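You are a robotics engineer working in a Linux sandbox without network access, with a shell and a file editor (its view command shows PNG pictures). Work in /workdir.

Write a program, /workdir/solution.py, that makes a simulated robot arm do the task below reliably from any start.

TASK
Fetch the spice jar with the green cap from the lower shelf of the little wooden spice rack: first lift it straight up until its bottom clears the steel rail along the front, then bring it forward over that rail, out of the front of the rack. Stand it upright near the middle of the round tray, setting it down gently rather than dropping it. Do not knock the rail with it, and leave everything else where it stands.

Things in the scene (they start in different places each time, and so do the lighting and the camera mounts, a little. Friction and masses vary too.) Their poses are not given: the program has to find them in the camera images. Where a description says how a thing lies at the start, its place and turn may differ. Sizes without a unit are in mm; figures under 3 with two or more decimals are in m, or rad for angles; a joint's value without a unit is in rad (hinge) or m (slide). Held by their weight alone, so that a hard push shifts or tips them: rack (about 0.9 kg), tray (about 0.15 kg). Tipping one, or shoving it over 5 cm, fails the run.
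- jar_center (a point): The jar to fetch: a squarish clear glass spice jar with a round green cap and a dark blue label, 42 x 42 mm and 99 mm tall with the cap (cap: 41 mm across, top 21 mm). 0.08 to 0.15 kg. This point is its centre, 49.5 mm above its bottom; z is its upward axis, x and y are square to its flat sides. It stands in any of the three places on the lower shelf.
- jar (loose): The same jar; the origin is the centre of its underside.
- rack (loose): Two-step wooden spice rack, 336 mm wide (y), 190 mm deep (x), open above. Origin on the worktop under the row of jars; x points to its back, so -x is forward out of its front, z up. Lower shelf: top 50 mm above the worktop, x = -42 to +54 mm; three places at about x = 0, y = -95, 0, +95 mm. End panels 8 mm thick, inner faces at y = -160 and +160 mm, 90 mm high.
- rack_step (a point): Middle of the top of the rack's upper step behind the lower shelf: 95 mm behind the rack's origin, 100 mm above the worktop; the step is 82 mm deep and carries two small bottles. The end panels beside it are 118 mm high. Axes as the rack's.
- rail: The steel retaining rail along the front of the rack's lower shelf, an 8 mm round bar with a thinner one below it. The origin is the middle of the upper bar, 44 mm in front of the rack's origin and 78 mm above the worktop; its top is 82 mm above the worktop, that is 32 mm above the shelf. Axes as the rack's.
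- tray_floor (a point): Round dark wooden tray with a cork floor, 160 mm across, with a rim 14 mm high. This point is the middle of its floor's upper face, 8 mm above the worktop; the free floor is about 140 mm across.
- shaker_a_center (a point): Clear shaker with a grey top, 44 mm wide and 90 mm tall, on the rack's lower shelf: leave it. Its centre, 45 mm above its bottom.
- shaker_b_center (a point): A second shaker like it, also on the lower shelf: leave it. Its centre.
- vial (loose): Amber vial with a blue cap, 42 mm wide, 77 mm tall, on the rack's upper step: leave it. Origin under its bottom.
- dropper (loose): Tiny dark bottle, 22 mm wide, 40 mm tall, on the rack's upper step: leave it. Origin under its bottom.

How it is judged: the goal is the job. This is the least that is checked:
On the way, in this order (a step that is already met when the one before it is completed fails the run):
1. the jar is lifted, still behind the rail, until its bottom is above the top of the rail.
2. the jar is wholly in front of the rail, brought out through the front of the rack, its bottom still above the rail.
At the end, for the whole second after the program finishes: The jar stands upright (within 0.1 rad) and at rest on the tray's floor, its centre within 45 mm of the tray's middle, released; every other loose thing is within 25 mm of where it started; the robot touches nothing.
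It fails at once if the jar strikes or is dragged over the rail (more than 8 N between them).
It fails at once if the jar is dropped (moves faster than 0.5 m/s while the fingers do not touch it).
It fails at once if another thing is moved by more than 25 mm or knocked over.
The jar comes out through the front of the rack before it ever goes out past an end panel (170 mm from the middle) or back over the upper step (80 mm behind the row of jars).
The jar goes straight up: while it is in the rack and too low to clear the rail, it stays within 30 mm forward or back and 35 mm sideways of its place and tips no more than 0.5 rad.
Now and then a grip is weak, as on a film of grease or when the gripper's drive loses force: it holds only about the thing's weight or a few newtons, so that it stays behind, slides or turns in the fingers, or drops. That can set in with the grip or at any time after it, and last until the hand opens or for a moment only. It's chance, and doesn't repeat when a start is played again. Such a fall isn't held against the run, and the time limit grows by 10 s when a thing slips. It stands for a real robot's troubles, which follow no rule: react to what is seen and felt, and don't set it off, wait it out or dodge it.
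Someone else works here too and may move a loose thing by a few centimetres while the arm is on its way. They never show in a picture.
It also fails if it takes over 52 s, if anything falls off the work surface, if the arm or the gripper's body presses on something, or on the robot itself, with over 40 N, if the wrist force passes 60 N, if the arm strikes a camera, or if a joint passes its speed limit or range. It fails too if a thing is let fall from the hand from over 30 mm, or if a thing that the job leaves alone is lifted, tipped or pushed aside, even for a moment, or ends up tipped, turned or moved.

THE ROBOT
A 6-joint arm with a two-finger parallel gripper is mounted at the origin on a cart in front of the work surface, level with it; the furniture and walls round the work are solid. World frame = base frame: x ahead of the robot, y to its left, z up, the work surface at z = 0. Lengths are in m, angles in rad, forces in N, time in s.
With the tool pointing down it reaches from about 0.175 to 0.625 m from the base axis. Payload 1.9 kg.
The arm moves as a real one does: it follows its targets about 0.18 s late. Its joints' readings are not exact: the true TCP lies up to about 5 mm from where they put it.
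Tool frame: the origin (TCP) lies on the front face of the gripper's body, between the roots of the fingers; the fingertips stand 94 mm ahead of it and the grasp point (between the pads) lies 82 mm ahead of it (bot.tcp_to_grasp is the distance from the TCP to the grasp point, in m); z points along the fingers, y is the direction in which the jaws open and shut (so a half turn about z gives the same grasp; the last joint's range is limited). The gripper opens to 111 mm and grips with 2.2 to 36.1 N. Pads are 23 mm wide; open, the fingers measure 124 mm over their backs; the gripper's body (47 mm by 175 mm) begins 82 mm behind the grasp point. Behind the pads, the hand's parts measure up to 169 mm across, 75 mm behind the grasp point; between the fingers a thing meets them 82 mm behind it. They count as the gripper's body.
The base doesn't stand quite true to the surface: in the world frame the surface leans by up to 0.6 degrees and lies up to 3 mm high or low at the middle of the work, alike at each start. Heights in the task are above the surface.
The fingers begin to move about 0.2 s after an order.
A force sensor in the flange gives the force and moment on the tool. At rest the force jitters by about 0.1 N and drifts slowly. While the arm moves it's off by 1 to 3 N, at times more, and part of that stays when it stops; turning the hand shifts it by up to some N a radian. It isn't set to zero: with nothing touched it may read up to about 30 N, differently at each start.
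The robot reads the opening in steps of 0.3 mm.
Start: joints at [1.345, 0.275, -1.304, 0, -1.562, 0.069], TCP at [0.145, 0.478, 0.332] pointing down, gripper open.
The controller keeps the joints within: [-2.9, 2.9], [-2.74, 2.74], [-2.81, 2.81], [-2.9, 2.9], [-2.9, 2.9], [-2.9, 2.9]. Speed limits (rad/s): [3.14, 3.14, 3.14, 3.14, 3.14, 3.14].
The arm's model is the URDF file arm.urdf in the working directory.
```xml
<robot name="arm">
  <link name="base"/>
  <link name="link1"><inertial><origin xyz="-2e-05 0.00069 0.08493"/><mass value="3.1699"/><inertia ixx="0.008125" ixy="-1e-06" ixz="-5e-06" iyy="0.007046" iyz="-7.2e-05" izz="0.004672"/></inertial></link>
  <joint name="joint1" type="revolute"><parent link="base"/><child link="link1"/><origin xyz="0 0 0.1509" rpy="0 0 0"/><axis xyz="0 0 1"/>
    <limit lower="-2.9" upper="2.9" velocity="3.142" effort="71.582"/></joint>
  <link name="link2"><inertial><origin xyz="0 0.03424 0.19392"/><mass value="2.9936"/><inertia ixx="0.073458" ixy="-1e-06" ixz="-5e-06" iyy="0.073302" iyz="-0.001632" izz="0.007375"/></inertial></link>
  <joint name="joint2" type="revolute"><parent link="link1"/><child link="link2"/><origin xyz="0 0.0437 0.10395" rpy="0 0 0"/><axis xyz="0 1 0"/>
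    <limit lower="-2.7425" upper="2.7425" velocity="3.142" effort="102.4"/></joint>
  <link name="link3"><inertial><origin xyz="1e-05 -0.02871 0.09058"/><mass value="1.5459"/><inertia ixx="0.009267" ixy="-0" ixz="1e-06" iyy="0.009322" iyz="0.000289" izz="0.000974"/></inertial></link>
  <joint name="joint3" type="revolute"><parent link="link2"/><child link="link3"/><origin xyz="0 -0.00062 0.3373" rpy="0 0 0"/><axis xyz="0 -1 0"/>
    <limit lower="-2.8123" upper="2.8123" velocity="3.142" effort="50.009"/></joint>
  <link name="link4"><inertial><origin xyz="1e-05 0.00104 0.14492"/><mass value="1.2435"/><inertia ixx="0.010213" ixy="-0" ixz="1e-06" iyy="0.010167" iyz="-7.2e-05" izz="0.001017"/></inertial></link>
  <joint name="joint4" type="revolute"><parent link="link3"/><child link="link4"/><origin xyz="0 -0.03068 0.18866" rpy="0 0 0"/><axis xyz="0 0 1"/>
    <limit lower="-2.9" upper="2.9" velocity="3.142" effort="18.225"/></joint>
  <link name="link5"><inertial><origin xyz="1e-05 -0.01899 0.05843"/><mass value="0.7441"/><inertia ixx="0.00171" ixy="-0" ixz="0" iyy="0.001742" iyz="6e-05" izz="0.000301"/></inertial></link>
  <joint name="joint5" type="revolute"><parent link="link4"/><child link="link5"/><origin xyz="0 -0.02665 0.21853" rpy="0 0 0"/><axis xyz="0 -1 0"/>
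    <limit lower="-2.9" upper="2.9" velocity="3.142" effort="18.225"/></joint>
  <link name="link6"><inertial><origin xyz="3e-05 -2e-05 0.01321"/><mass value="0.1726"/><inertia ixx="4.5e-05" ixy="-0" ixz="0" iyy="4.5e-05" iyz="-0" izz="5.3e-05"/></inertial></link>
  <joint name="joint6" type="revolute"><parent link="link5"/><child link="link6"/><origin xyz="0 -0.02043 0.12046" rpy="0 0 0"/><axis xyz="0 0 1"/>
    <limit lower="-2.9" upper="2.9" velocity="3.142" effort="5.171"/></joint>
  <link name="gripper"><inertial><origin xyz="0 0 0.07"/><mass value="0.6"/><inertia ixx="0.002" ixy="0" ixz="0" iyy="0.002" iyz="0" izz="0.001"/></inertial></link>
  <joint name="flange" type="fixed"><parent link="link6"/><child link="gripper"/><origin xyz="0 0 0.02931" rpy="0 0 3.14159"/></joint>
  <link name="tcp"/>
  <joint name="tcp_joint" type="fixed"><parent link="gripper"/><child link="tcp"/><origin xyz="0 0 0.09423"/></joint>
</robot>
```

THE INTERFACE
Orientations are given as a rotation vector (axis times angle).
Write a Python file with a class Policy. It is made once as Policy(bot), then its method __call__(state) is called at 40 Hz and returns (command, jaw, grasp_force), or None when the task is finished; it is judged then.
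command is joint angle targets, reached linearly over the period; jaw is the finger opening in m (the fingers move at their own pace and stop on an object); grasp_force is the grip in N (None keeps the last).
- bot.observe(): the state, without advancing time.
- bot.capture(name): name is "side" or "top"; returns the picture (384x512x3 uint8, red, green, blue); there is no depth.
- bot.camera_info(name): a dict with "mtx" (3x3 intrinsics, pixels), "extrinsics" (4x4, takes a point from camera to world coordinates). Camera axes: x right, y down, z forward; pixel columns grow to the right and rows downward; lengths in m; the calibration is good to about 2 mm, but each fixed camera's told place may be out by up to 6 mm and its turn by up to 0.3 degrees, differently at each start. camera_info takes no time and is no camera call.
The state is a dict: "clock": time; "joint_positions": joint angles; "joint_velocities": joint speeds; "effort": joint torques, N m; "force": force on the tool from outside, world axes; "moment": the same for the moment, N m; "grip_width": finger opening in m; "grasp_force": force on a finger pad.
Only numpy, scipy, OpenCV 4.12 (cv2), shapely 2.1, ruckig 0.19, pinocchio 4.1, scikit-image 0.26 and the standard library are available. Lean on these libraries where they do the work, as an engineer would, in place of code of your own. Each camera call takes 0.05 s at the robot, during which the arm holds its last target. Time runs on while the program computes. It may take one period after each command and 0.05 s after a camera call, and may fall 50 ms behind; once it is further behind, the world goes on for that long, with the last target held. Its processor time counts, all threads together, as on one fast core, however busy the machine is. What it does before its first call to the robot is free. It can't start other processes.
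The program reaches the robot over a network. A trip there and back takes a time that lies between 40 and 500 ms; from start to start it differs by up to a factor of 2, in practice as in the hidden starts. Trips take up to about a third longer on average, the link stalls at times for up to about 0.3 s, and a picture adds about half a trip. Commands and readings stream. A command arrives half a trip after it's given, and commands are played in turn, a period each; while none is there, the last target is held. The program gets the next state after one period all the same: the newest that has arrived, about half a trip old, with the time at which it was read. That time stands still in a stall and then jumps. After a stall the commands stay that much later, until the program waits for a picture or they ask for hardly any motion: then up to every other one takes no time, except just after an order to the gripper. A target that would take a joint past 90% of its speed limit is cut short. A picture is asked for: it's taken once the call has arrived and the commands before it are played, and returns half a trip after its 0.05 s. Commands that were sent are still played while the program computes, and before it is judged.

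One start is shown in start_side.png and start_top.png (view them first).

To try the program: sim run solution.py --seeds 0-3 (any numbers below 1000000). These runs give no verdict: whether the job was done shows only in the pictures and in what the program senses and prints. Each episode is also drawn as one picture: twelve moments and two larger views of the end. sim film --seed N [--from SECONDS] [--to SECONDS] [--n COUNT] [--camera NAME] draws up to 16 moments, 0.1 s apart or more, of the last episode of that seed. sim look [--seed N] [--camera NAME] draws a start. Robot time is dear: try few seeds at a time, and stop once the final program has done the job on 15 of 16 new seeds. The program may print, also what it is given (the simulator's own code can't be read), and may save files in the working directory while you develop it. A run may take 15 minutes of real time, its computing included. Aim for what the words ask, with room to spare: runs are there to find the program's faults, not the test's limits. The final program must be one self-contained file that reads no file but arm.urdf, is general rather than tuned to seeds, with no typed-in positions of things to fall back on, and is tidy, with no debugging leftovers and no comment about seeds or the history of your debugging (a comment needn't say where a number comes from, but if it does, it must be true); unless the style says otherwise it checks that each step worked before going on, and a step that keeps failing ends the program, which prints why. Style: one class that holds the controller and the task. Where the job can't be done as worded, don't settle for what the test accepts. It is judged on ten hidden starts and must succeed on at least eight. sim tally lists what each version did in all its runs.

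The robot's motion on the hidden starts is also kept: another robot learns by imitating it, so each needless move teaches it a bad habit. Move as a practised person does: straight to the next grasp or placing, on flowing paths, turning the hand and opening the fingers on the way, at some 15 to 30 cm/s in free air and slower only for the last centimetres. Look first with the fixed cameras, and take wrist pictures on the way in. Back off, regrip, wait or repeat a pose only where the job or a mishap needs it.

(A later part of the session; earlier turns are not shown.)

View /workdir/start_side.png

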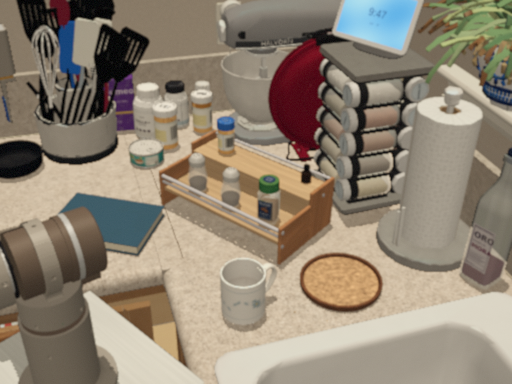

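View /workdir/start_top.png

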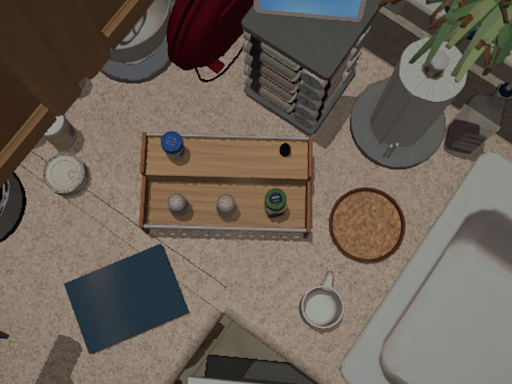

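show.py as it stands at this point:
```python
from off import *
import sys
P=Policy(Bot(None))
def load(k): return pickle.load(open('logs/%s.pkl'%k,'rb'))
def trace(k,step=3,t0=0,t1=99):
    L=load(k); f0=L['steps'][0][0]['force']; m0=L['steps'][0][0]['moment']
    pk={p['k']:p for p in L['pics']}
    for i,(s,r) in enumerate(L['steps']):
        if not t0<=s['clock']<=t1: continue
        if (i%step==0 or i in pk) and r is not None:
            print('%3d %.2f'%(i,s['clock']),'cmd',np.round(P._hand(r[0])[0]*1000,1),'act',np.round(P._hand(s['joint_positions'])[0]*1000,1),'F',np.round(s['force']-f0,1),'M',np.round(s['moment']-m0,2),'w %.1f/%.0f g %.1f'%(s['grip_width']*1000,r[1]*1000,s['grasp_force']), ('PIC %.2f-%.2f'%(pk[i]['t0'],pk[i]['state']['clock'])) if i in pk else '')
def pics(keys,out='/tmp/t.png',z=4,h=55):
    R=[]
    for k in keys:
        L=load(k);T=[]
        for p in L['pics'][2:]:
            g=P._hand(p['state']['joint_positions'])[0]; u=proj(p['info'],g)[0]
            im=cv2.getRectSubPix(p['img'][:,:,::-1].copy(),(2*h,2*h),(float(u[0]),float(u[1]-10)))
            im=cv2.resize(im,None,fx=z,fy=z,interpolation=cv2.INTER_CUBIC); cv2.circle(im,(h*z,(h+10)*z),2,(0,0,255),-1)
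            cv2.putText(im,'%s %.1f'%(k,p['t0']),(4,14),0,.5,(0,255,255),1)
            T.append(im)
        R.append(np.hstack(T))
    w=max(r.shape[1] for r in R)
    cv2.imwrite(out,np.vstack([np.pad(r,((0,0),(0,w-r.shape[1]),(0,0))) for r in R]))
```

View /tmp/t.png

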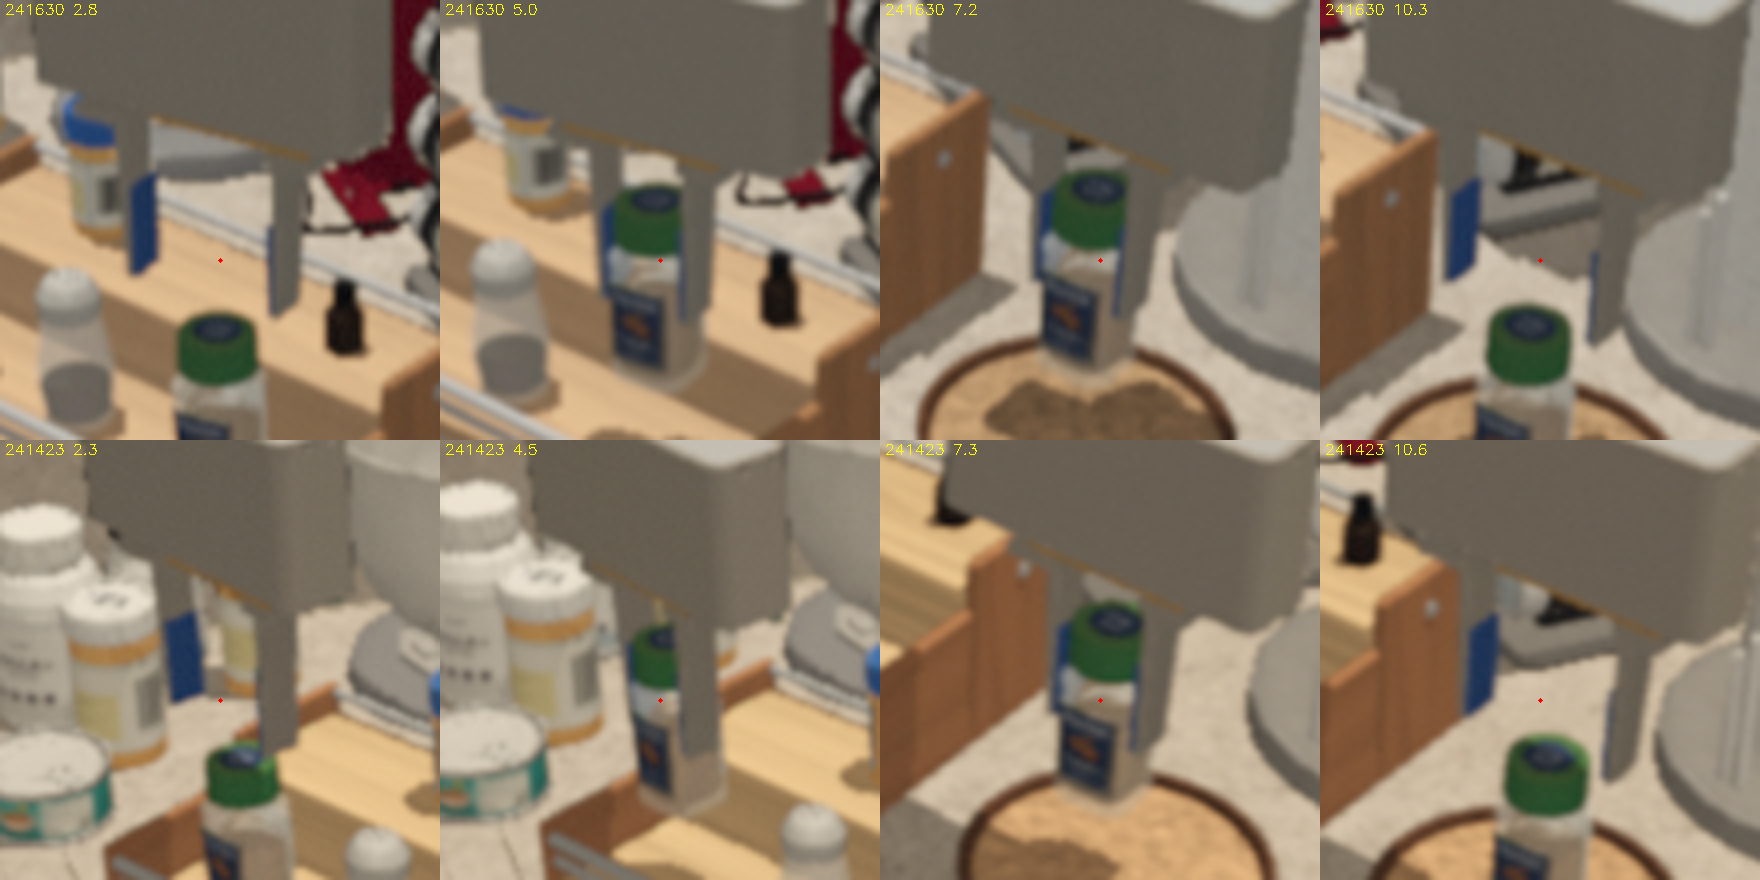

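```bash
cd /workdir; cat >> show.py <<'E'
def summ(k):
    L=load(k); S=[(s,r) for s,r in L['steps'] if r is not None]
    ev=[];lw=lg=lj=None
    for s,r in S:
        if r[1]!=lj: ev.append('| %.2f jaw=%.0f'%(s['clock'],r[1]*1000)); lj=r[1]
        if r[1]<0.03 and (s['grasp_force']>0.3 or lg is not None):
            if lg is None or abs(s['grasp_force']-lg)>2 or abs(s['grip_width']-lw)>.0009:
                ev.append('%.2f w%.1f g%.1f'%(s['clock'],s['grip_width']*1000,s['grasp_force'])); lg=s['grasp_force'];lw=s['grip_width']
        if r[1]>0.03: lg=None
    print(k,' '.join(ev[:40]))
E
cat > dev.sh <<'E'
cat ${SRC:-solution.py} tail.py > dev.py; sim run dev.py --seeds $1 > /tmp/out.txt; grep -v 'drawn\|printed:\|    log' /tmp/out.txt | sed 's/(forces smoothed.*limit)//'
python3 -c "
from show import *
ks=[l.split()[1] for l in open('/tmp/out.txt') if l.strip().startswith('key')]
for k in ks: summ(k)
pics(ks,z=2)"
E
sh dev.sh 2-11
```

View /tmp/t.png

```text
seed 2: ran (12.29 s)
  peaks : {'wrist_N': 9.01, 'joint_speed': 0.31}; upsets: ['tray was moved 19 mm at 6.8 s']
    cap [0.47670989 0.20039621 0.14810351] yaw -0.12735185 rack [0.49009047 0.10388263 0.01570561] tray [ 0.546 -0.192] [ 0.55 -0.18] [0.4899376  0.11720258 0.00946461]
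    top [0.48186414 0.20038896 0.1385    ] side [0.48661967 0.21497599 0.1385    ]
    key 227590
    hover [0. 0. 0.] [0.49079182 0.11754586 0.00692177]
    tray [ 0.554 -0.164]
seed 3: ran (11.99 s)
  peaks : {'wrist_N': 0.99, 'joint_speed': 0.25}; upsets: ['tray was moved 25 mm at 2.6 s']
    cap [0.49075742 0.03661913 0.13907539] yaw -0.019110832 rack [0.47830634 0.13138047 0.20003014] tray [ 0.512 -0.164] [ 0.514 -0.16 ] [0.47487633 0.13501217 0.19113679]
    top [0.49216736 0.03596362 0.1385    ] side [0.49339171 0.03902321 0.1385    ]
    key 242859
    hover [0. 0. 0.] [0.47441259 0.13491634 0.18880806]
    tray [ 0.5  -0.14]
seed 4: ran (12.16 s)
  peaks : {'wrist_N': 6.55, 'joint_speed': 0.25}
    cap [0.47930702 0.2243736  0.14009499] yaw -0.11298847 rack [0.48081138 0.13092806 0.00436312] tray [ 0.498 -0.168] [ 0.502 -0.17 ] [ 0.48050024  0.13069113 -0.00428308]
    top [0.47966094 0.22524228 0.1385    ] side [0.48315883 0.22436283 0.1385    ]
    key 243625
    hover [ 0.00049198 -0.00053763  0.        ] [0.48056283 0.12988412 0.00181107]
    tray [ 0.502 -0.17 ]
seed 5: ran (12.05 s)
  peaks : {'wrist_N': 6.59, 'joint_speed': 0.28}
    cap [0.48006643 0.05651163 0.14375579] yaw -0.11369703 rack [0.48018692 0.14673493 0.08831771] tray [ 0.534 -0.204] [ 0.542 -0.198] [0.47878931 0.15740858 0.08642764]
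    top [0.48311126 0.05588121 0.1385    ] side [0.48723065 0.06341306 0.1385    ]
    key 217936
    hover [0. 0. 0.] [0.47902704 0.15823628 0.07478775]
    tray [ 0.538 -0.2  ]
seed 6: ran (11.91 s)
  peaks : {'wrist_N': 7.76, 'joint_speed': 0.26}
    cap [0.47066899 0.11752951 0.14796496] yaw 0.061713237 rack [0.46701782 0.11567332 0.12991059] tray [ 0.5  -0.19] [ 0.508 -0.18 ] [0.47163814 0.12658773 0.10606411]
    top [0.47186905 0.11825595 0.1385    ] side [0.48289667 0.1300148  0.1385    ]
    key 225713
    hover [-0.00099142 -0.00098404  0.        ] [0.4706402  0.12654752 0.12664362]
    tray [ 0.504 -0.182]
seed 7: ran (11.84 s)
  peaks : {'wrist_N': 7.44, 'joint_speed': 0.24}
    cap [0.46842842 0.14124203 0.14075751] yaw 0.32795554 rack [0.48018938 0.13478887 0.07087449] tray [ 0.496 -0.164] [ 0.494 -0.156] [0.4744626  0.14427673 0.04294912]
    top [0.47263008 0.13955158 0.1385    ] side [0.4707187  0.14677314 0.1385    ]
    key 242754
    hover [0.00201097 0.0021092  0.        ] [0.47450285 0.14433263 0.04319738]
    tray [ 0.492 -0.158]
seed 8: ran (11.89 s)
  peaks : {'wrist_N': 6.94, 'joint_speed': 0.24}; upsets: ['tray was moved 16 mm at 6.6 s']
    cap [0.48744006 0.15028608 0.13639672] yaw 0.37882283 rack [0.48823642 0.15497269 0.33832606] tray [ 0.526 -0.166] [ 0.528 -0.17 ] [0.48422768 0.14871607 0.34718242]
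    top [0.48717846 0.15201967 0.1385    ] side [0.48871606 0.14742573 0.1385    ]
    key 216837
    hover [0.00329917 0.0002865  0.        ] [0.48333986 0.14859467 0.33710738]
    tray [ 0.538 -0.156]
seed 9: ran (12.02 s)
  peaks : {'wrist_N': 10.07, 'joint_speed': 0.23}; upsets: ['tray was moved 22 mm at 6.6 s']
    cap [0.48708788 0.12588998 0.13558957] yaw -0.094779104 rack [0.50292289 0.12625862 0.07361414] tray [ 0.502 -0.166] [ 0.49 -0.16] [0.48379673 0.1335817  0.06643089]
    top [0.49205801 0.1216383  0.1385    ] side [0.47872088 0.12524859 0.1385    ]
    key 215547
    hover [0. 0. 0.] [0.48360593 0.13265304 0.0696821 ]
    tray [ 0.472 -0.17 ]
seed 10: ran (11.97 s)
  peaks : {'wrist_N': 7.44, 'joint_speed': 0.24}
    cap [0.48521767 0.02341658 0.14093779] yaw 0.297791 rack [0.48435166 0.11901903 0.03598736] tray [ 0.49  -0.182] [ 0.492 -0.174] [0.48441904 0.12987045 0.02062616]
    top [0.48443343 0.02472387 0.1385    ] side [0.48498649 0.03473453 0.1385    ]
    key 230534
    hover [0.00327077 0.00027811 0.        ] [0.48373386 0.13047073 0.01537566]
    tray [ 0.49  -0.174]
seed 11: ran (12.14 s)
  peaks : {'wrist_N': 6.98, 'joint_speed': 0.28}
    cap [0.44735996 0.19573324 0.15265201] yaw -0.15443493 rack [ 0.44851859  0.10229524 -0.00897983] tray [ 0.484 -0.176] [ 0.504 -0.164] [ 0.46041382  0.11635266 -0.01843979]
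    top [0.44872619 0.1987915  0.1385    ] side [0.46622262 0.21312537 0.1385    ]
    key 218958
    hover [0.00100899 0.0011089  0.        ] [ 0.46080785  0.11617491 -0.02170388]
    tray [ 0.502 -0.166]
10 run
227590 | 0.00 jaw=74 | 3.29 jaw=0 3.79 w49.3 g0.9 3.82 w46.1 g0.2 3.84 w43.1 g0.1 3.87 w40.9 g19.9 | 9.58 jaw=74
242859 | 0.00 jaw=74 | 3.74 jaw=0 4.32 w40.9 g20.0 4.52 w40.9 g15.0 4.54 w40.9 g6.3 4.57 w40.9 g3.5 5.20 w8.9 g0.0 5.22 w5.4 g0.0 5.25 w3.3 g0.0 5.28 w1.9 g0.0 5.33 w0.5 g0.0 | 9.28 jaw=74
243625 | 0.00 jaw=74 | 3.21 jaw=0 3.76 w40.9 g8.1 3.78 w40.9 g19.9 | 9.47 jaw=74
217936 | 0.00 jaw=74 | 3.67 jaw=0 4.33 w41.2 g19.9 | 9.34 jaw=74
225713 | 0.00 jaw=74 | 3.46 jaw=0 4.01 w43.1 g0.4 4.03 w41.5 g19.8 | 9.20 jaw=74
242754 | 0.00 jaw=74 | 3.44 jaw=0 4.02 w41.2 g19.9 | 9.12 jaw=74
216837 | 0.00 jaw=74 | 3.61 jaw=0 4.16 w40.9 g5.6 4.18 w40.9 g20.0 | 9.17 jaw=74
215547 | 0.00 jaw=74 | 3.58 jaw=0 4.12 w43.9 g1.4 4.15 w43.4 g20.0 | 9.29 jaw=74
230534 | 0.00 jaw=74 | 3.92 jaw=0 4.50 w40.9 g20.0 | 9.24 jaw=74
218958 | 0.00 jaw=74 | 3.23 jaw=0 3.80 w41.2 g19.9 | 9.43 jaw=74
```

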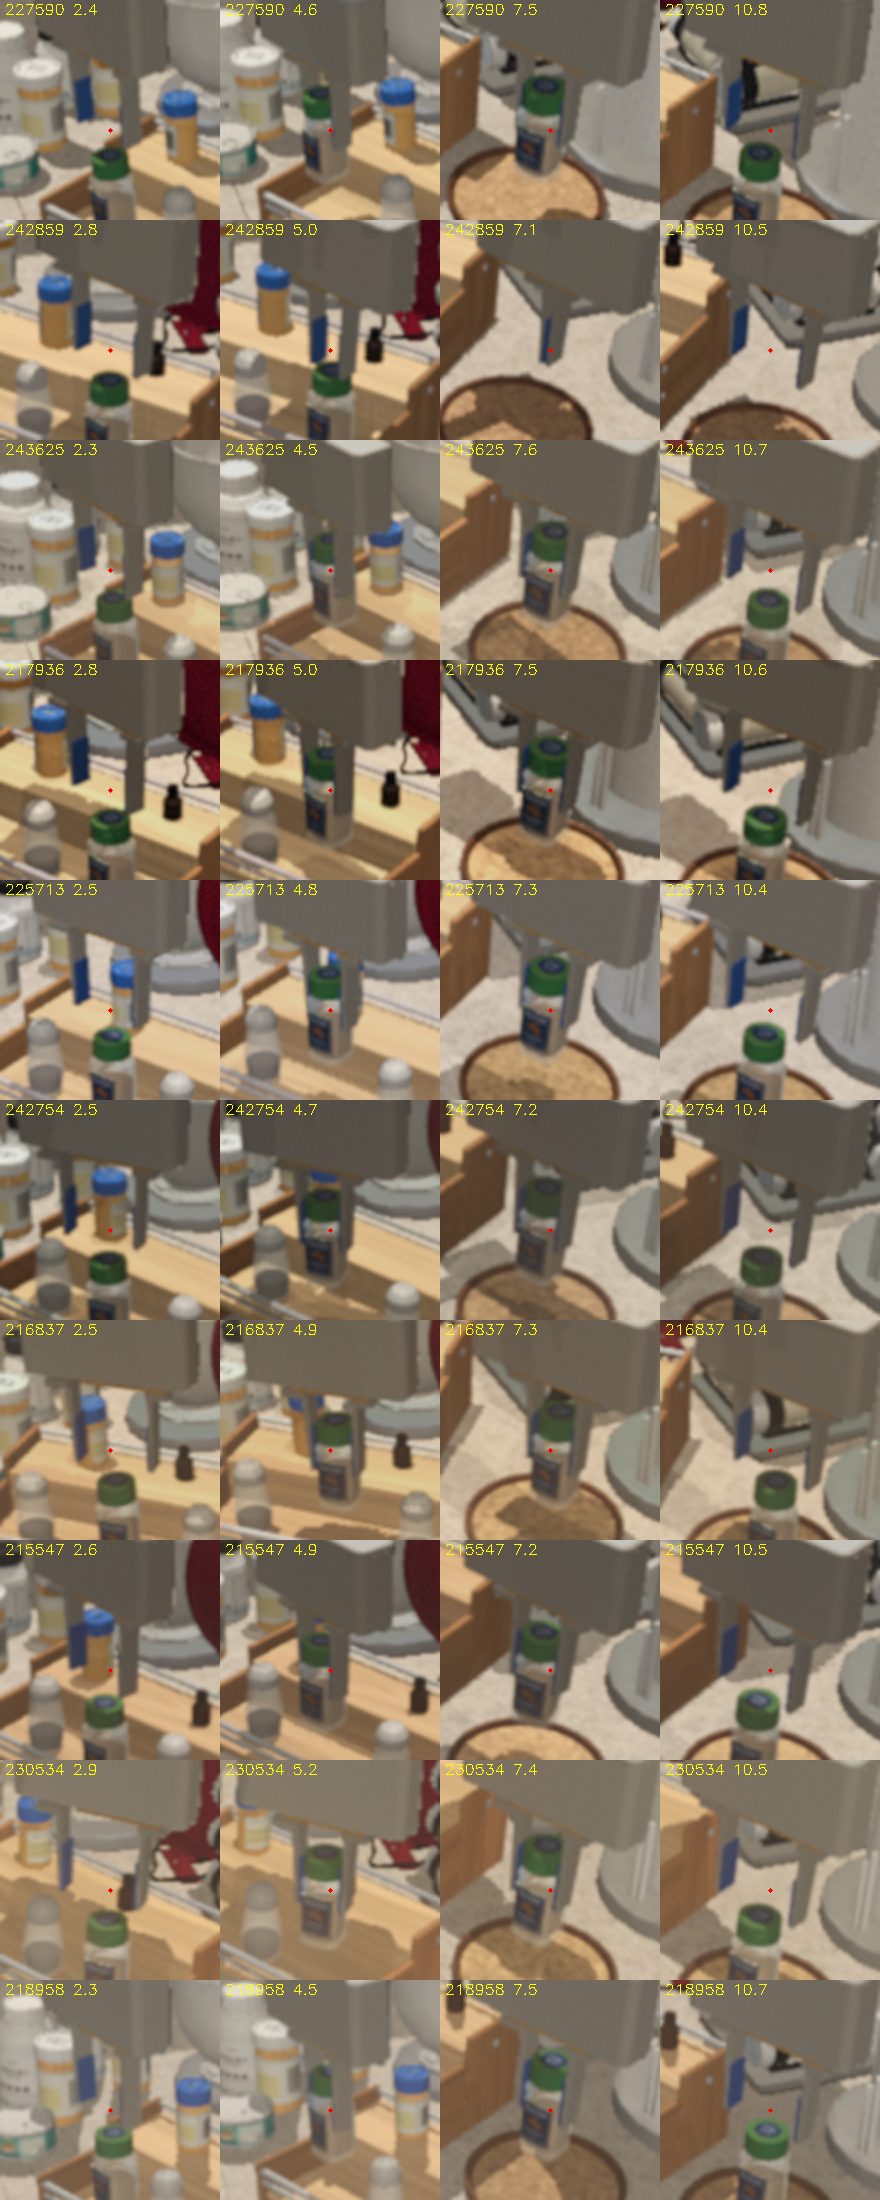

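```bash
cd /workdir; python3 -c "
from show import *
trace(242859,1,4.25,5.3); print(); trace(215547,2,4.0,5.3)"; grep -h upsets /tmp/out.txt; sim tally
```

```text
156 4.27 cmd [492.6  37.  107. ] act [492.9  37.3 107.4] F [ 0.6 -1.8 -0.1] M [0.03 0.01 0.  ] w 46.1/0 g 0.1 
157 4.29 cmd [492.6  37.  107. ] act [492.9  37.2 107.4] F [ 0.6 -2.6  0.1] M [-0.02 -0.01 -0.  ] w 43.1/0 g 0.1 
158 4.32 cmd [492.6  37.  107.1] act [492.9  37.1 107.4] F [ 0.1 -3.  -0.2] M [-0.04  0.    0.01] w 40.9/0 g 20.0 
159 4.34 cmd [492.6  37.  107.3] act [492.9  37.1 107.4] F [-0.2 -2.6  0.3] M [-0.   -0.02 -0.  ] w 40.9/0 g 20.0 
160 4.37 cmd [492.6  37.  107.7] act [492.9  37.1 107.4] F [-0.1 -2.7  0.3] M [-0.01 -0.01 -0.  ] w 40.9/0 g 20.0 
161 4.39 cmd [492.6  37.  108.5] act [492.9  37.1 107.4] F [-0.1 -3.   0.6] M [-0.04 -0.01  0.01] w 40.9/0 g 20.0 
162 4.42 cmd [492.6  37.  109.8] act [492.9  37.1 107.4] F [-0.2 -2.9  0.4] M [-0.04 -0.    0.01] w 40.9/0 g 20.0 
163 4.44 cmd [492.6  37.  111.5] act [492.9  37.1 107.4] F [-0.1 -2.8  0.5] M [ 0.   -0.    0.01] w 40.9/0 g 20.0 
164 4.47 cmd [492.6  37.  113.8] act [492.9  37.1 107.4] F [-0.2 -2.6  0.5] M [-0.01 -0.    0.01] w 40.9/0 g 20.0 
165 4.49 cmd [492.6  37.  116.5] act [492.9  37.1 107.4] F [-0.1 -2.8  0.8] M [-0.02  0.   -0.01] w 40.9/0 g 20.0 
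166 4.52 cmd [492.6  37.  119.7] act [492.9  37.1 107.4] F [-0.3 -2.4  0. ] M [-0.02 -0.    0.  ] w 40.9/0 g 15.0 
167 4.54 cmd [492.6  37.  123.3] act [492.9  37.1 107.4] F [-0.3 -2.6  0.4] M [-0.02 -0.01  0.  ] w 40.9/0 g 6.3 
168 4.57 cmd [492.6  37.  127.1] act [492.8  37.1 107.3] F [ 0.2 -2.4  0.2] M [ 0.01 -0.06 -0.  ] w 40.9/0 g 3.5 
169 4.59 cmd [492.6  37.  131. ] act [492.5  37.  107.4] F [ 0.9 -3.  -0.1] M [-0.01 -0.07  0.  ] w 40.9/0 g 2.9 
170 4.62 cmd [492.6  37.  135. ] act [491.8  37.  107.5] F [ 0.5 -2.5 -1. ] M [-0.01 -0.04  0.  ] w 40.9/0 g 2.7 
171 4.64 cmd [492.6  37.  139. ] act [491.1  36.9 108. ] F [-0.4 -2.  -1.3] M [-0.01 -0.01  0.01] w 40.9/0 g 2.6 
172 4.67 cmd [492.6  37.  143. ] act [490.6  36.8 109.1] F [ 0.4 -2.5 -1.6] M [-0.01  0.    0.  ] w 40.9/0 g 2.6 
173 4.69 cmd [492.6  37.  147. ] act [490.5  36.8 110.8] F [ 0.5 -2.6 -1.4] M [-0.01  0.    0.01] w 40.9/0 g 2.6 
174 4.72 cmd [492.6  37.  151. ] act [490.6  36.8 113.1] F [ 0.2 -2.  -1.8] M [-0.02  0.    0.01] w 40.9/0 g 2.6 
175 4.74 cmd [492.6  37.  154.8] act [490.9  36.8 116. ] F [ 0.3 -2.5 -2. ] M [-0.04  0.01  0.01] w 40.9/0 g 2.6 
176 4.77 cmd [492.6  37.  158.4] act [491.3  36.8 119.3] F [-0.5 -2.6 -1.7] M [-0.05  0.01  0.02] w 40.9/0 g 2.6 
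177 4.79 cmd [492.6  37.  161.7] act [491.7  36.8 123. ] F [ 0.8 -3.2 -2.8] M [-0.07 -0.    0.01] w 40.9/0 g 3.5 
178 4.82 cmd [492.6  37.  164.6] act [492.   36.9 126.7] F [-0.1 -2.2 -1.3] M [-0.06 -0.    0.01] w 41.2/0 g 2.4 
179 4.84 cmd [492.6  37.  167. ] act [492.3  36.9 130.5] F [ 0.3 -2.4 -2.2] M [-0.07 -0.01 -0.  ] w 41.2/0 g 2.5 
180 4.87 cmd [492.6  37.  168.9] act [492.5  37.  134.4] F [ 0.3 -1.8 -1.5] M [-0.05  0.    0.01] w 41.2/0 g 2.6 
181 4.89 cmd [492.6  37.  170.2] act [492.7  37.  138.2] F [ 0.3 -1.5 -1.3] M [-0.03  0.    0.01] w 41.2/0 g 2.6 
182 4.92 cmd [492.6  37.  171.1] act [492.8  37.1 142.1] F [ 0.3 -2.7 -1.7] M [-0.02 -0.02  0.  ] w 41.2/0 g 2.6 
183 4.94 cmd [492.6  37.  171.7] act [492.9  37.1 145.9] F [-0.6 -2.6 -1.5] M [-0.02 -0.   -0.  ] w 41.2/0 g 2.6 
184 4.97 cmd [492.6  37.  171.9] act [493.   37.1 149.6] F [-0.1 -2.6 -1.4] M [-0.05  0.    0.  ] w 41.2/0 g 2.6 
185 4.99 cmd [492.6  37.  172. ] act [493.1  37.  153.2] F [-0.3 -2.9 -1.2] M [-0.06 -0.01  0.01] w 41.2/0 g 2.6 
186 5.02 cmd [492.6  37.  172. ] act [493.2  37.  156.6] F [ 1.  -3.  -1.1] M [-0.07 -0.01  0.01] w 41.2/0 g 2.6 
187 5.04 cmd [492.4  37.  172. ] act [493.4  37.  159.7] F [ 0.8 -2.9 -0.9] M [-0.08 -0.    0.01] w 40.9/0 g 2.6 PIC 5.04-5.17
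188 5.20 cmd [492.2  36.9 172. ] act [493.2  37.  170. ] F [ 0.3 -2.7 -0.9] M [-0.04 -0.    0.  ] w 8.9/0 g 0.0 
189 5.22 cmd [491.7  36.9 172. ] act [493.   36.9 170.4] F [ 0.3 -3.  -0.9] M [-0.04 -0.   -0.  ] w 5.4/0 g 0.0 
190 5.25 cmd [490.9  36.7 172. ] act [492.7  37.  170.5] F [ 0.3 -2.5 -0.9] M [-0.03  0.    0.  ] w 3.3/0 g 0.0 
191 5.28 cmd [489.7  36.4 172. ] act [492.5  37.  170.7] F [ 0.4 -2.2 -1.1] M [-0.04  0.01  0.01] w 1.9/0 g 0.0 
192 5.30 cmd [488.1  36.1 172. ] act [492.4  37.  170.8] F [ 0.3 -2.4 -1.2] M [-0.02 -0.    0.01] w 1.1/0 g 0.0 

142 4.00 cmd [487.4 122.9 107. ] act [487.7 123.1 107.6] F [-4.2 -3.2 -0.4] M [-0.12 -0.01  0.18] w 58.5/0 g 0.0 
144 4.05 cmd [487.4 122.9 107. ] act [487.7 123.1 107.5] F [-4.5 -2.9 -0.5] M [-0.11 -0.02  0.19] w 52.3/0 g 0.0 
146 4.10 cmd [487.4 122.9 107. ] act [487.6 123.  107.4] F [-4.2 -3.2 -0.5] M [-0.13 -0.02  0.18] w 46.1/0 g 0.0 
148 4.15 cmd [487.4 122.9 107.1] act [487.6 123.  107.4] F [-4.4 -2.9 -0.1] M [-0.1   0.    0.19] w 43.4/0 g 20.0 
150 4.19 cmd [487.4 122.9 107.7] act [487.6 123.  107.4] F [-4.4 -2.8 -0.4] M [-0.11  0.    0.19] w 43.4/0 g 20.0 
152 4.24 cmd [487.4 122.9 109.8] act [487.6 123.  107.4] F [-4.6 -3.3  0.1] M [-0.1   0.    0.19] w 43.4/0 g 20.0 
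154 4.30 cmd [487.4 122.9 113.8] act [487.6 123.  107.4] F [-4.7 -3.1  0.1] M [-0.1   0.    0.18] w 43.4/0 g 20.0 
156 4.35 cmd [487.4 122.9 119.7] act [487.6 123.  107.4] F [-4.4 -3.2  0. ] M [-0.11  0.01  0.19] w 43.4/0 g 20.0 
158 4.39 cmd [487.4 122.9 127.1] act [487.6 123.  107.4] F [-4.5 -3.2 -0.2] M [-0.08 -0.05  0.19] w 43.4/0 g 20.0 
160 4.45 cmd [487.4 122.9 135. ] act [486.7 122.8 107.4] F [-3.9 -3.  -2.1] M [-0.1  -0.07  0.19] w 43.4/0 g 20.0 
162 4.50 cmd [487.4 122.9 143. ] act [484.9 122.2 108.4] F [-5.3 -3.1 -2.6] M [-0.13  0.03  0.19] w 43.4/0 g 20.0 
164 4.55 cmd [487.4 122.9 151. ] act [484.6 122.1 112.1] F [-4.5 -3.3 -2.2] M [-0.12  0.01  0.19] w 43.4/0 g 20.0 
166 4.60 cmd [487.4 122.9 158.4] act [485.5 122.4 118.5] F [-4.4 -3.1 -2.6] M [-0.11 -0.03  0.18] w 43.4/0 g 20.0 
168 4.65 cmd [487.4 122.9 164.6] act [486.7 122.8 126.3] F [-4.3 -2.9 -2.1] M [-0.12 -0.04  0.19] w 43.4/0 g 20.0 
170 4.70 cmd [487.4 122.9 168.9] act [487.4 123.  134.3] F [-4.2 -3.8 -2. ] M [-0.11 -0.06  0.19] w 43.4/0 g 20.0 
172 4.75 cmd [487.4 122.9 171.1] act [487.6 123.1 142. ] F [-4.2 -3.7 -2.1] M [-0.13 -0.03  0.18] w 43.4/0 g 20.0 
174 4.80 cmd [487.4 122.9 171.9] act [487.6 123.1 149.4] F [-4.5 -3.5 -2.2] M [-0.13 -0.03  0.19] w 43.4/0 g 20.0 
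176 4.85 cmd [487.4 122.9 172. ] act [487.9 123.1 156.3] F [-4.6 -3.3 -1.9] M [-0.12 -0.02  0.19] w 43.4/0 g 20.0 
177 4.88 cmd [487.2 122.9 172. ] act [488.  123.2 159.5] F [-4.6 -3.2 -0.8] M [-0.1  -0.01  0.19] w 43.4/0 g 20.0 PIC 4.88-5.03
178 5.04 cmd [486.9 122.9 172. ] act [487.7 123.1 169.9] F [-4.7 -3.6 -2. ] M [-0.12 -0.03  0.19] w 43.4/0 g 20.0 
180 5.09 cmd [485.6 122.8 172. ] act [487.3 123.  170.4] F [-4.2 -3.2 -1.9] M [-0.12 -0.01  0.19] w 43.4/0 g 20.0 
182 5.15 cmd [482.7 122.6 172. ] act [487.  122.9 170.6] F [-4.9 -3.3 -2. ] M [-0.12 -0.03  0.19] w 43.4/0 g 20.0 
184 5.20 cmd [477.9 122.2 172. ] act [487.  122.8 170.9] F [-5.  -3.1 -1.8] M [-0.11 -0.03  0.19] w 43.4/0 g 20.0 
186 5.24 cmd [470.9 121.7 172. ] act [486.9 122.8 171.1] F [-4.3 -3.1 -2.2] M [-0.12 -0.02  0.19] w 43.4/0 g 20.0 
188 5.30 cmd [461.9 121.  172. ] act [486.4 122.6 171.7] F [-3.8 -3.2 -2.3] M [-0.1  -0.09  0.19] w 43.4/0 g 20.0 
  peaks (forces smoothed over 0.04 s; joint_speed as a share of its limit): {'wrist_N': 9.01, 'joint_speed': 0.31}; upsets: ['tray was moved 19 mm at 6.8 s']
  peaks (forces smoothed over 0.04 s; joint_speed as a share of its limit): {'wrist_N': 0.99, 'joint_speed': 0.25}; upsets: ['tray was moved 25 mm at 2.6 s']
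  peaks (forces smoothed over 0.04 s; joint_speed as a share of its limit): {'wrist_N': 6.94, 'joint_speed': 0.24}; upsets: ['tray was moved 16 mm at 6.6 s']
  peaks (forces smoothed over 0.04 s; joint_speed as a share of its limit): {'wrist_N': 10.07, 'joint_speed': 0.23}; upsets: ['tray was moved 22 mm at 6.6 s']
version 1, cap.py: 4 runs, on seeds 0-3; peak wrist force 0 N, highest fall 0 mm, largest shift of a thing to be left alone 0 mm
version 2, dev.py: 12 runs, on seeds 0-11; peak wrist force 10 N, highest fall 0 mm, largest shift of a thing to be left alone 0 mm
The program as it stands hasn't run.
```

```bash
cd /workdir; cat > an.py <<'E'
from show import *
import os
for f in sorted(glob.glob('logs/*.pkl'),key=os.path.getmtime):
    k=f[5:-4]; L=load(k); S=L['steps']; k0=L['pics'][4]['k']
    io=[i for i in range(k0,len(S)) if S[i][1] is not None and S[i][1][1]>.03][0]
    z=np.array([P._hand(s['joint_positions'])[0][2] for s,r in S])*1000; fz=np.array([s['force'][2] for s,r in S])
    base=np.median(fz[k0-8:k0+4])
    pre=fz[k0+4:io-8]-base
    views=[]
    for p in L['pics']:
        P.bot=Bot({p['name']:p['img'],p['name']+'_info':p['info']}); views.append(P._look(p['name']))
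    def near(v,pt):
        u=P._project(v,pt); B=P._green_blobs(v); b=min(B,key=lambda b:np.linalg.norm(b[0]-u)); return b
    cap=P._find_cap(views[0],views[1]); b1=near(views[1],cap); b2=near(views[2],cap)
    out=[]
    gi=[i for i in range(len(S)) if S[i][0]['grasp_force']>10][0]; g=P._hand(S[gi][0]['joint_positions'])[0]
    c0=P._on_plane(views[1],b1[0],.1385); 
    # camera shift that puts the seen cap above the grasp point
    ray=P._ray(views[1],b1[0]); want=np.array([g[0],g[1],.1385]); off=want-(views[1].eye+ray*((want-views[1].eye)@ray))
    for j in (3,4):
        st=L['pics'][j]['state']; h=P._hand(st['joint_positions']-.04*st['joint_velocities'])[0]; e=h+want-g-off
        b=near(views[j],e); r=P._ray(views[j],b[0]); t=((e-views[j].eye)[:2]@r[:2])/(r[:2]@r[:2]); q=views[j].eye+t*r
        out.append('slip %.1f side %.1f area %d'%((e[2]-q[2])*1000,np.linalg.norm((e-q)[:2])*1000,b[1]))
    print(k,'contact %.1f'%z[io],'pre %.1f %.1f'%(pre.min(),pre.max()),np.round(fz[io-6:io+6]-base,1),'hov',np.round(b2[0]-b1[0],1),int(b1[1]),int(b2[1]),out, 'cap %.2f'%(L['pics'][2]['state']['clock']-L['pics'][2]['t0']))
E
python3 an.py
```

```text
241630 contact 63.6 pre -0.9 0.7 [-0.1  0.1  0.2  2.5  1.   2.4  2.8  3.5  3.2  3.5  4.6  5.9] hov [0.1 0.5] 286 260 ['slip 5.1 side 1.5 area 205', 'slip -2.5 side 0.7 area 296'] cap 0.12
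241423 contact 62.1 pre -0.1 1.4 [0.9 0.7 0.6 0.3 2.1 1.8 3.5 3.7 4.9 6.  6.4 7.9] hov [-0.1  0.3] 232 223 ['slip 2.4 side 8.3 area 132', 'slip -2.4 side 5.9 area 297'] cap 0.13
217936 contact 63.2 pre -1.4 0.7 [0.6 0.2 0.9 0.8 0.5 0.7 5.6 0.9 2.4 3.1 4.2 4.9] hov [-0.2  0.4] 285 264 ['slip 3.4 side 7.0 area 164', 'slip -3.4 side 1.8 area 332'] cap 0.14
243625 contact 62.2 pre -0.4 1.2 [0.1 0.5 0.5 0.5 0.2 0.2 4.  1.1 3.7 3.9 4.5 5.3] hov [0.  1.6] 223 168 ['slip 6.9 side 6.6 area 100', 'slip 2.0 side 3.9 area 242'] cap 0.12
227590 contact 62.6 pre -1.1 1.7 [0.7 1.  0.4 0.4 2.5 0.8 3.  3.9 4.7 6.1 7.  8. ] hov [0.1 0.6] 252 232 ['slip 2.7 side 7.8 area 166', 'slip -2.9 side 3.0 area 340'] cap 0.13
242859 contact 59.8 pre -0.4 0.8 [-0.1  0.3  0.1  0.6  0.2  0.6  0.3  0.4  0.3  0.3 -0.1 -0.1] hov [-0.   0.5] 248 231 ['slip 67.8 side 2.6 area 220', 'slip -66.1 side 156.8 area 263'] cap 0.13
225713 contact 62.8 pre -0.7 1.4 [0.5 0.4 0.3 0.2 0.4 0.2 5.7 0.9 2.6 3.6 4.8 5.9] hov [-0.   0.2] 254 245 ['slip 4.6 side 4.5 area 188', 'slip -2.4 side 3.3 area 347'] cap 0.13
242754 contact 62.8 pre -1.0 1.1 [ 0.  -0.1 -0.1 -0.2 -0.1 -0.8  4.2  0.7  2.6  3.8  4.6  5.6] hov [0.  0.8] 234 205 ['slip 2.9 side 1.9 area 204', 'slip 0.1 side 5.1 area 206'] cap 0.15
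216837 contact 63.0 pre -0.9 1.6 [ 0.2 -0.2  0.2  0.7  0.2  0.2  6.1 -0.2  2.4  3.8  4.3  5.3] hov [-0.3  2.9] 208 117 ['slip 8.7 side 2.0 area 164', 'slip 1.4 side 0.9 area 222'] cap 0.32
215547 contact 62.8 pre -0.8 1.2 [1.1 1.1 0.9 1.4 2.  2.7 4.8 4.9 6.6 6.8 8.3 9.3] hov [ 0.2 -0. ] 216 214 ['slip 5.6 side 5.6 area 150', 'slip -4.4 side 2.3 area 317'] cap 0.18
230534 contact 63.6 pre -0.3 2.1 [0.9 0.5 0.3 0.6 0.2 0.1 4.4 0.7 2.7 3.5 4.2 5.5] hov [-4.6  1.4] 74 173 ['slip 8.3 side 13.1 area 135', 'slip -1.5 side 16.4 area 265'] cap 0.28
218958 contact 62.4 pre -0.3 1.8 [0.8 0.9 1.  0.7 0.6 0.7 3.  1.4 2.7 3.9 4.4 5.8] hov [-0.1  0.5] 223 206 ['slip 6.7 side 9.1 area 83', 'slip -4.2 side 3.9 area 310'] cap 0.14
```

```bash
cd /workdir; cat > gr.py <<'E'
from show import *
ims=[]
for f in sorted(glob.glob('logs/*.pkl')):
    L=load(f[5:-4])
    for j in (1,2,3):
        p=L['pics'][j]; g=P._hand(L['pics'][3]['state']['joint_positions'])[0]; g[2]=.1385 if j<3 else .2
        ims.append((p['img'],proj(p['info'],g)[0]))
def feats(rgb):
    r,g,b=cv2.split(cv2.log(cv2.GaussianBlur(rgb.astype(np.float32),(0,0),.6)+4))
    s=(slice(96,None,4),slice(128,-128,4))
    a=g-r; c=g-b; a0=np.median(a[s]); c0=np.median(c[s])
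    return a-a0,c-c0,a0,c0
T=[]
for im,u in ims:
    a,c,a0,c0=feats(im)
    G=np.minimum(a,c+0.0)
    cut=lambda x:cv2.resize(cv2.getRectSubPix(x,(70,44),(float(u[0]-10),float(u[1]))),None,fx=3,fy=3,interpolation=cv2.INTER_NEAREST)
    col=np.zeros(im.shape,np.uint8); col[G>.06]=(120,0,0); col[G>.1]=(0,0,200); col[G>.14]=(0,200,200); col[G>.2]=(0,255,0)
    T.append(np.hstack([cut(im[:,:,::-1].copy()),cut(col)]))
cv2.imwrite('/tmp/t.png',np.vstack([np.hstack(T[i:i+3]) for i in range(0,len(T),3)]))
E
python3 gr.py
```

View /tmp/t.png

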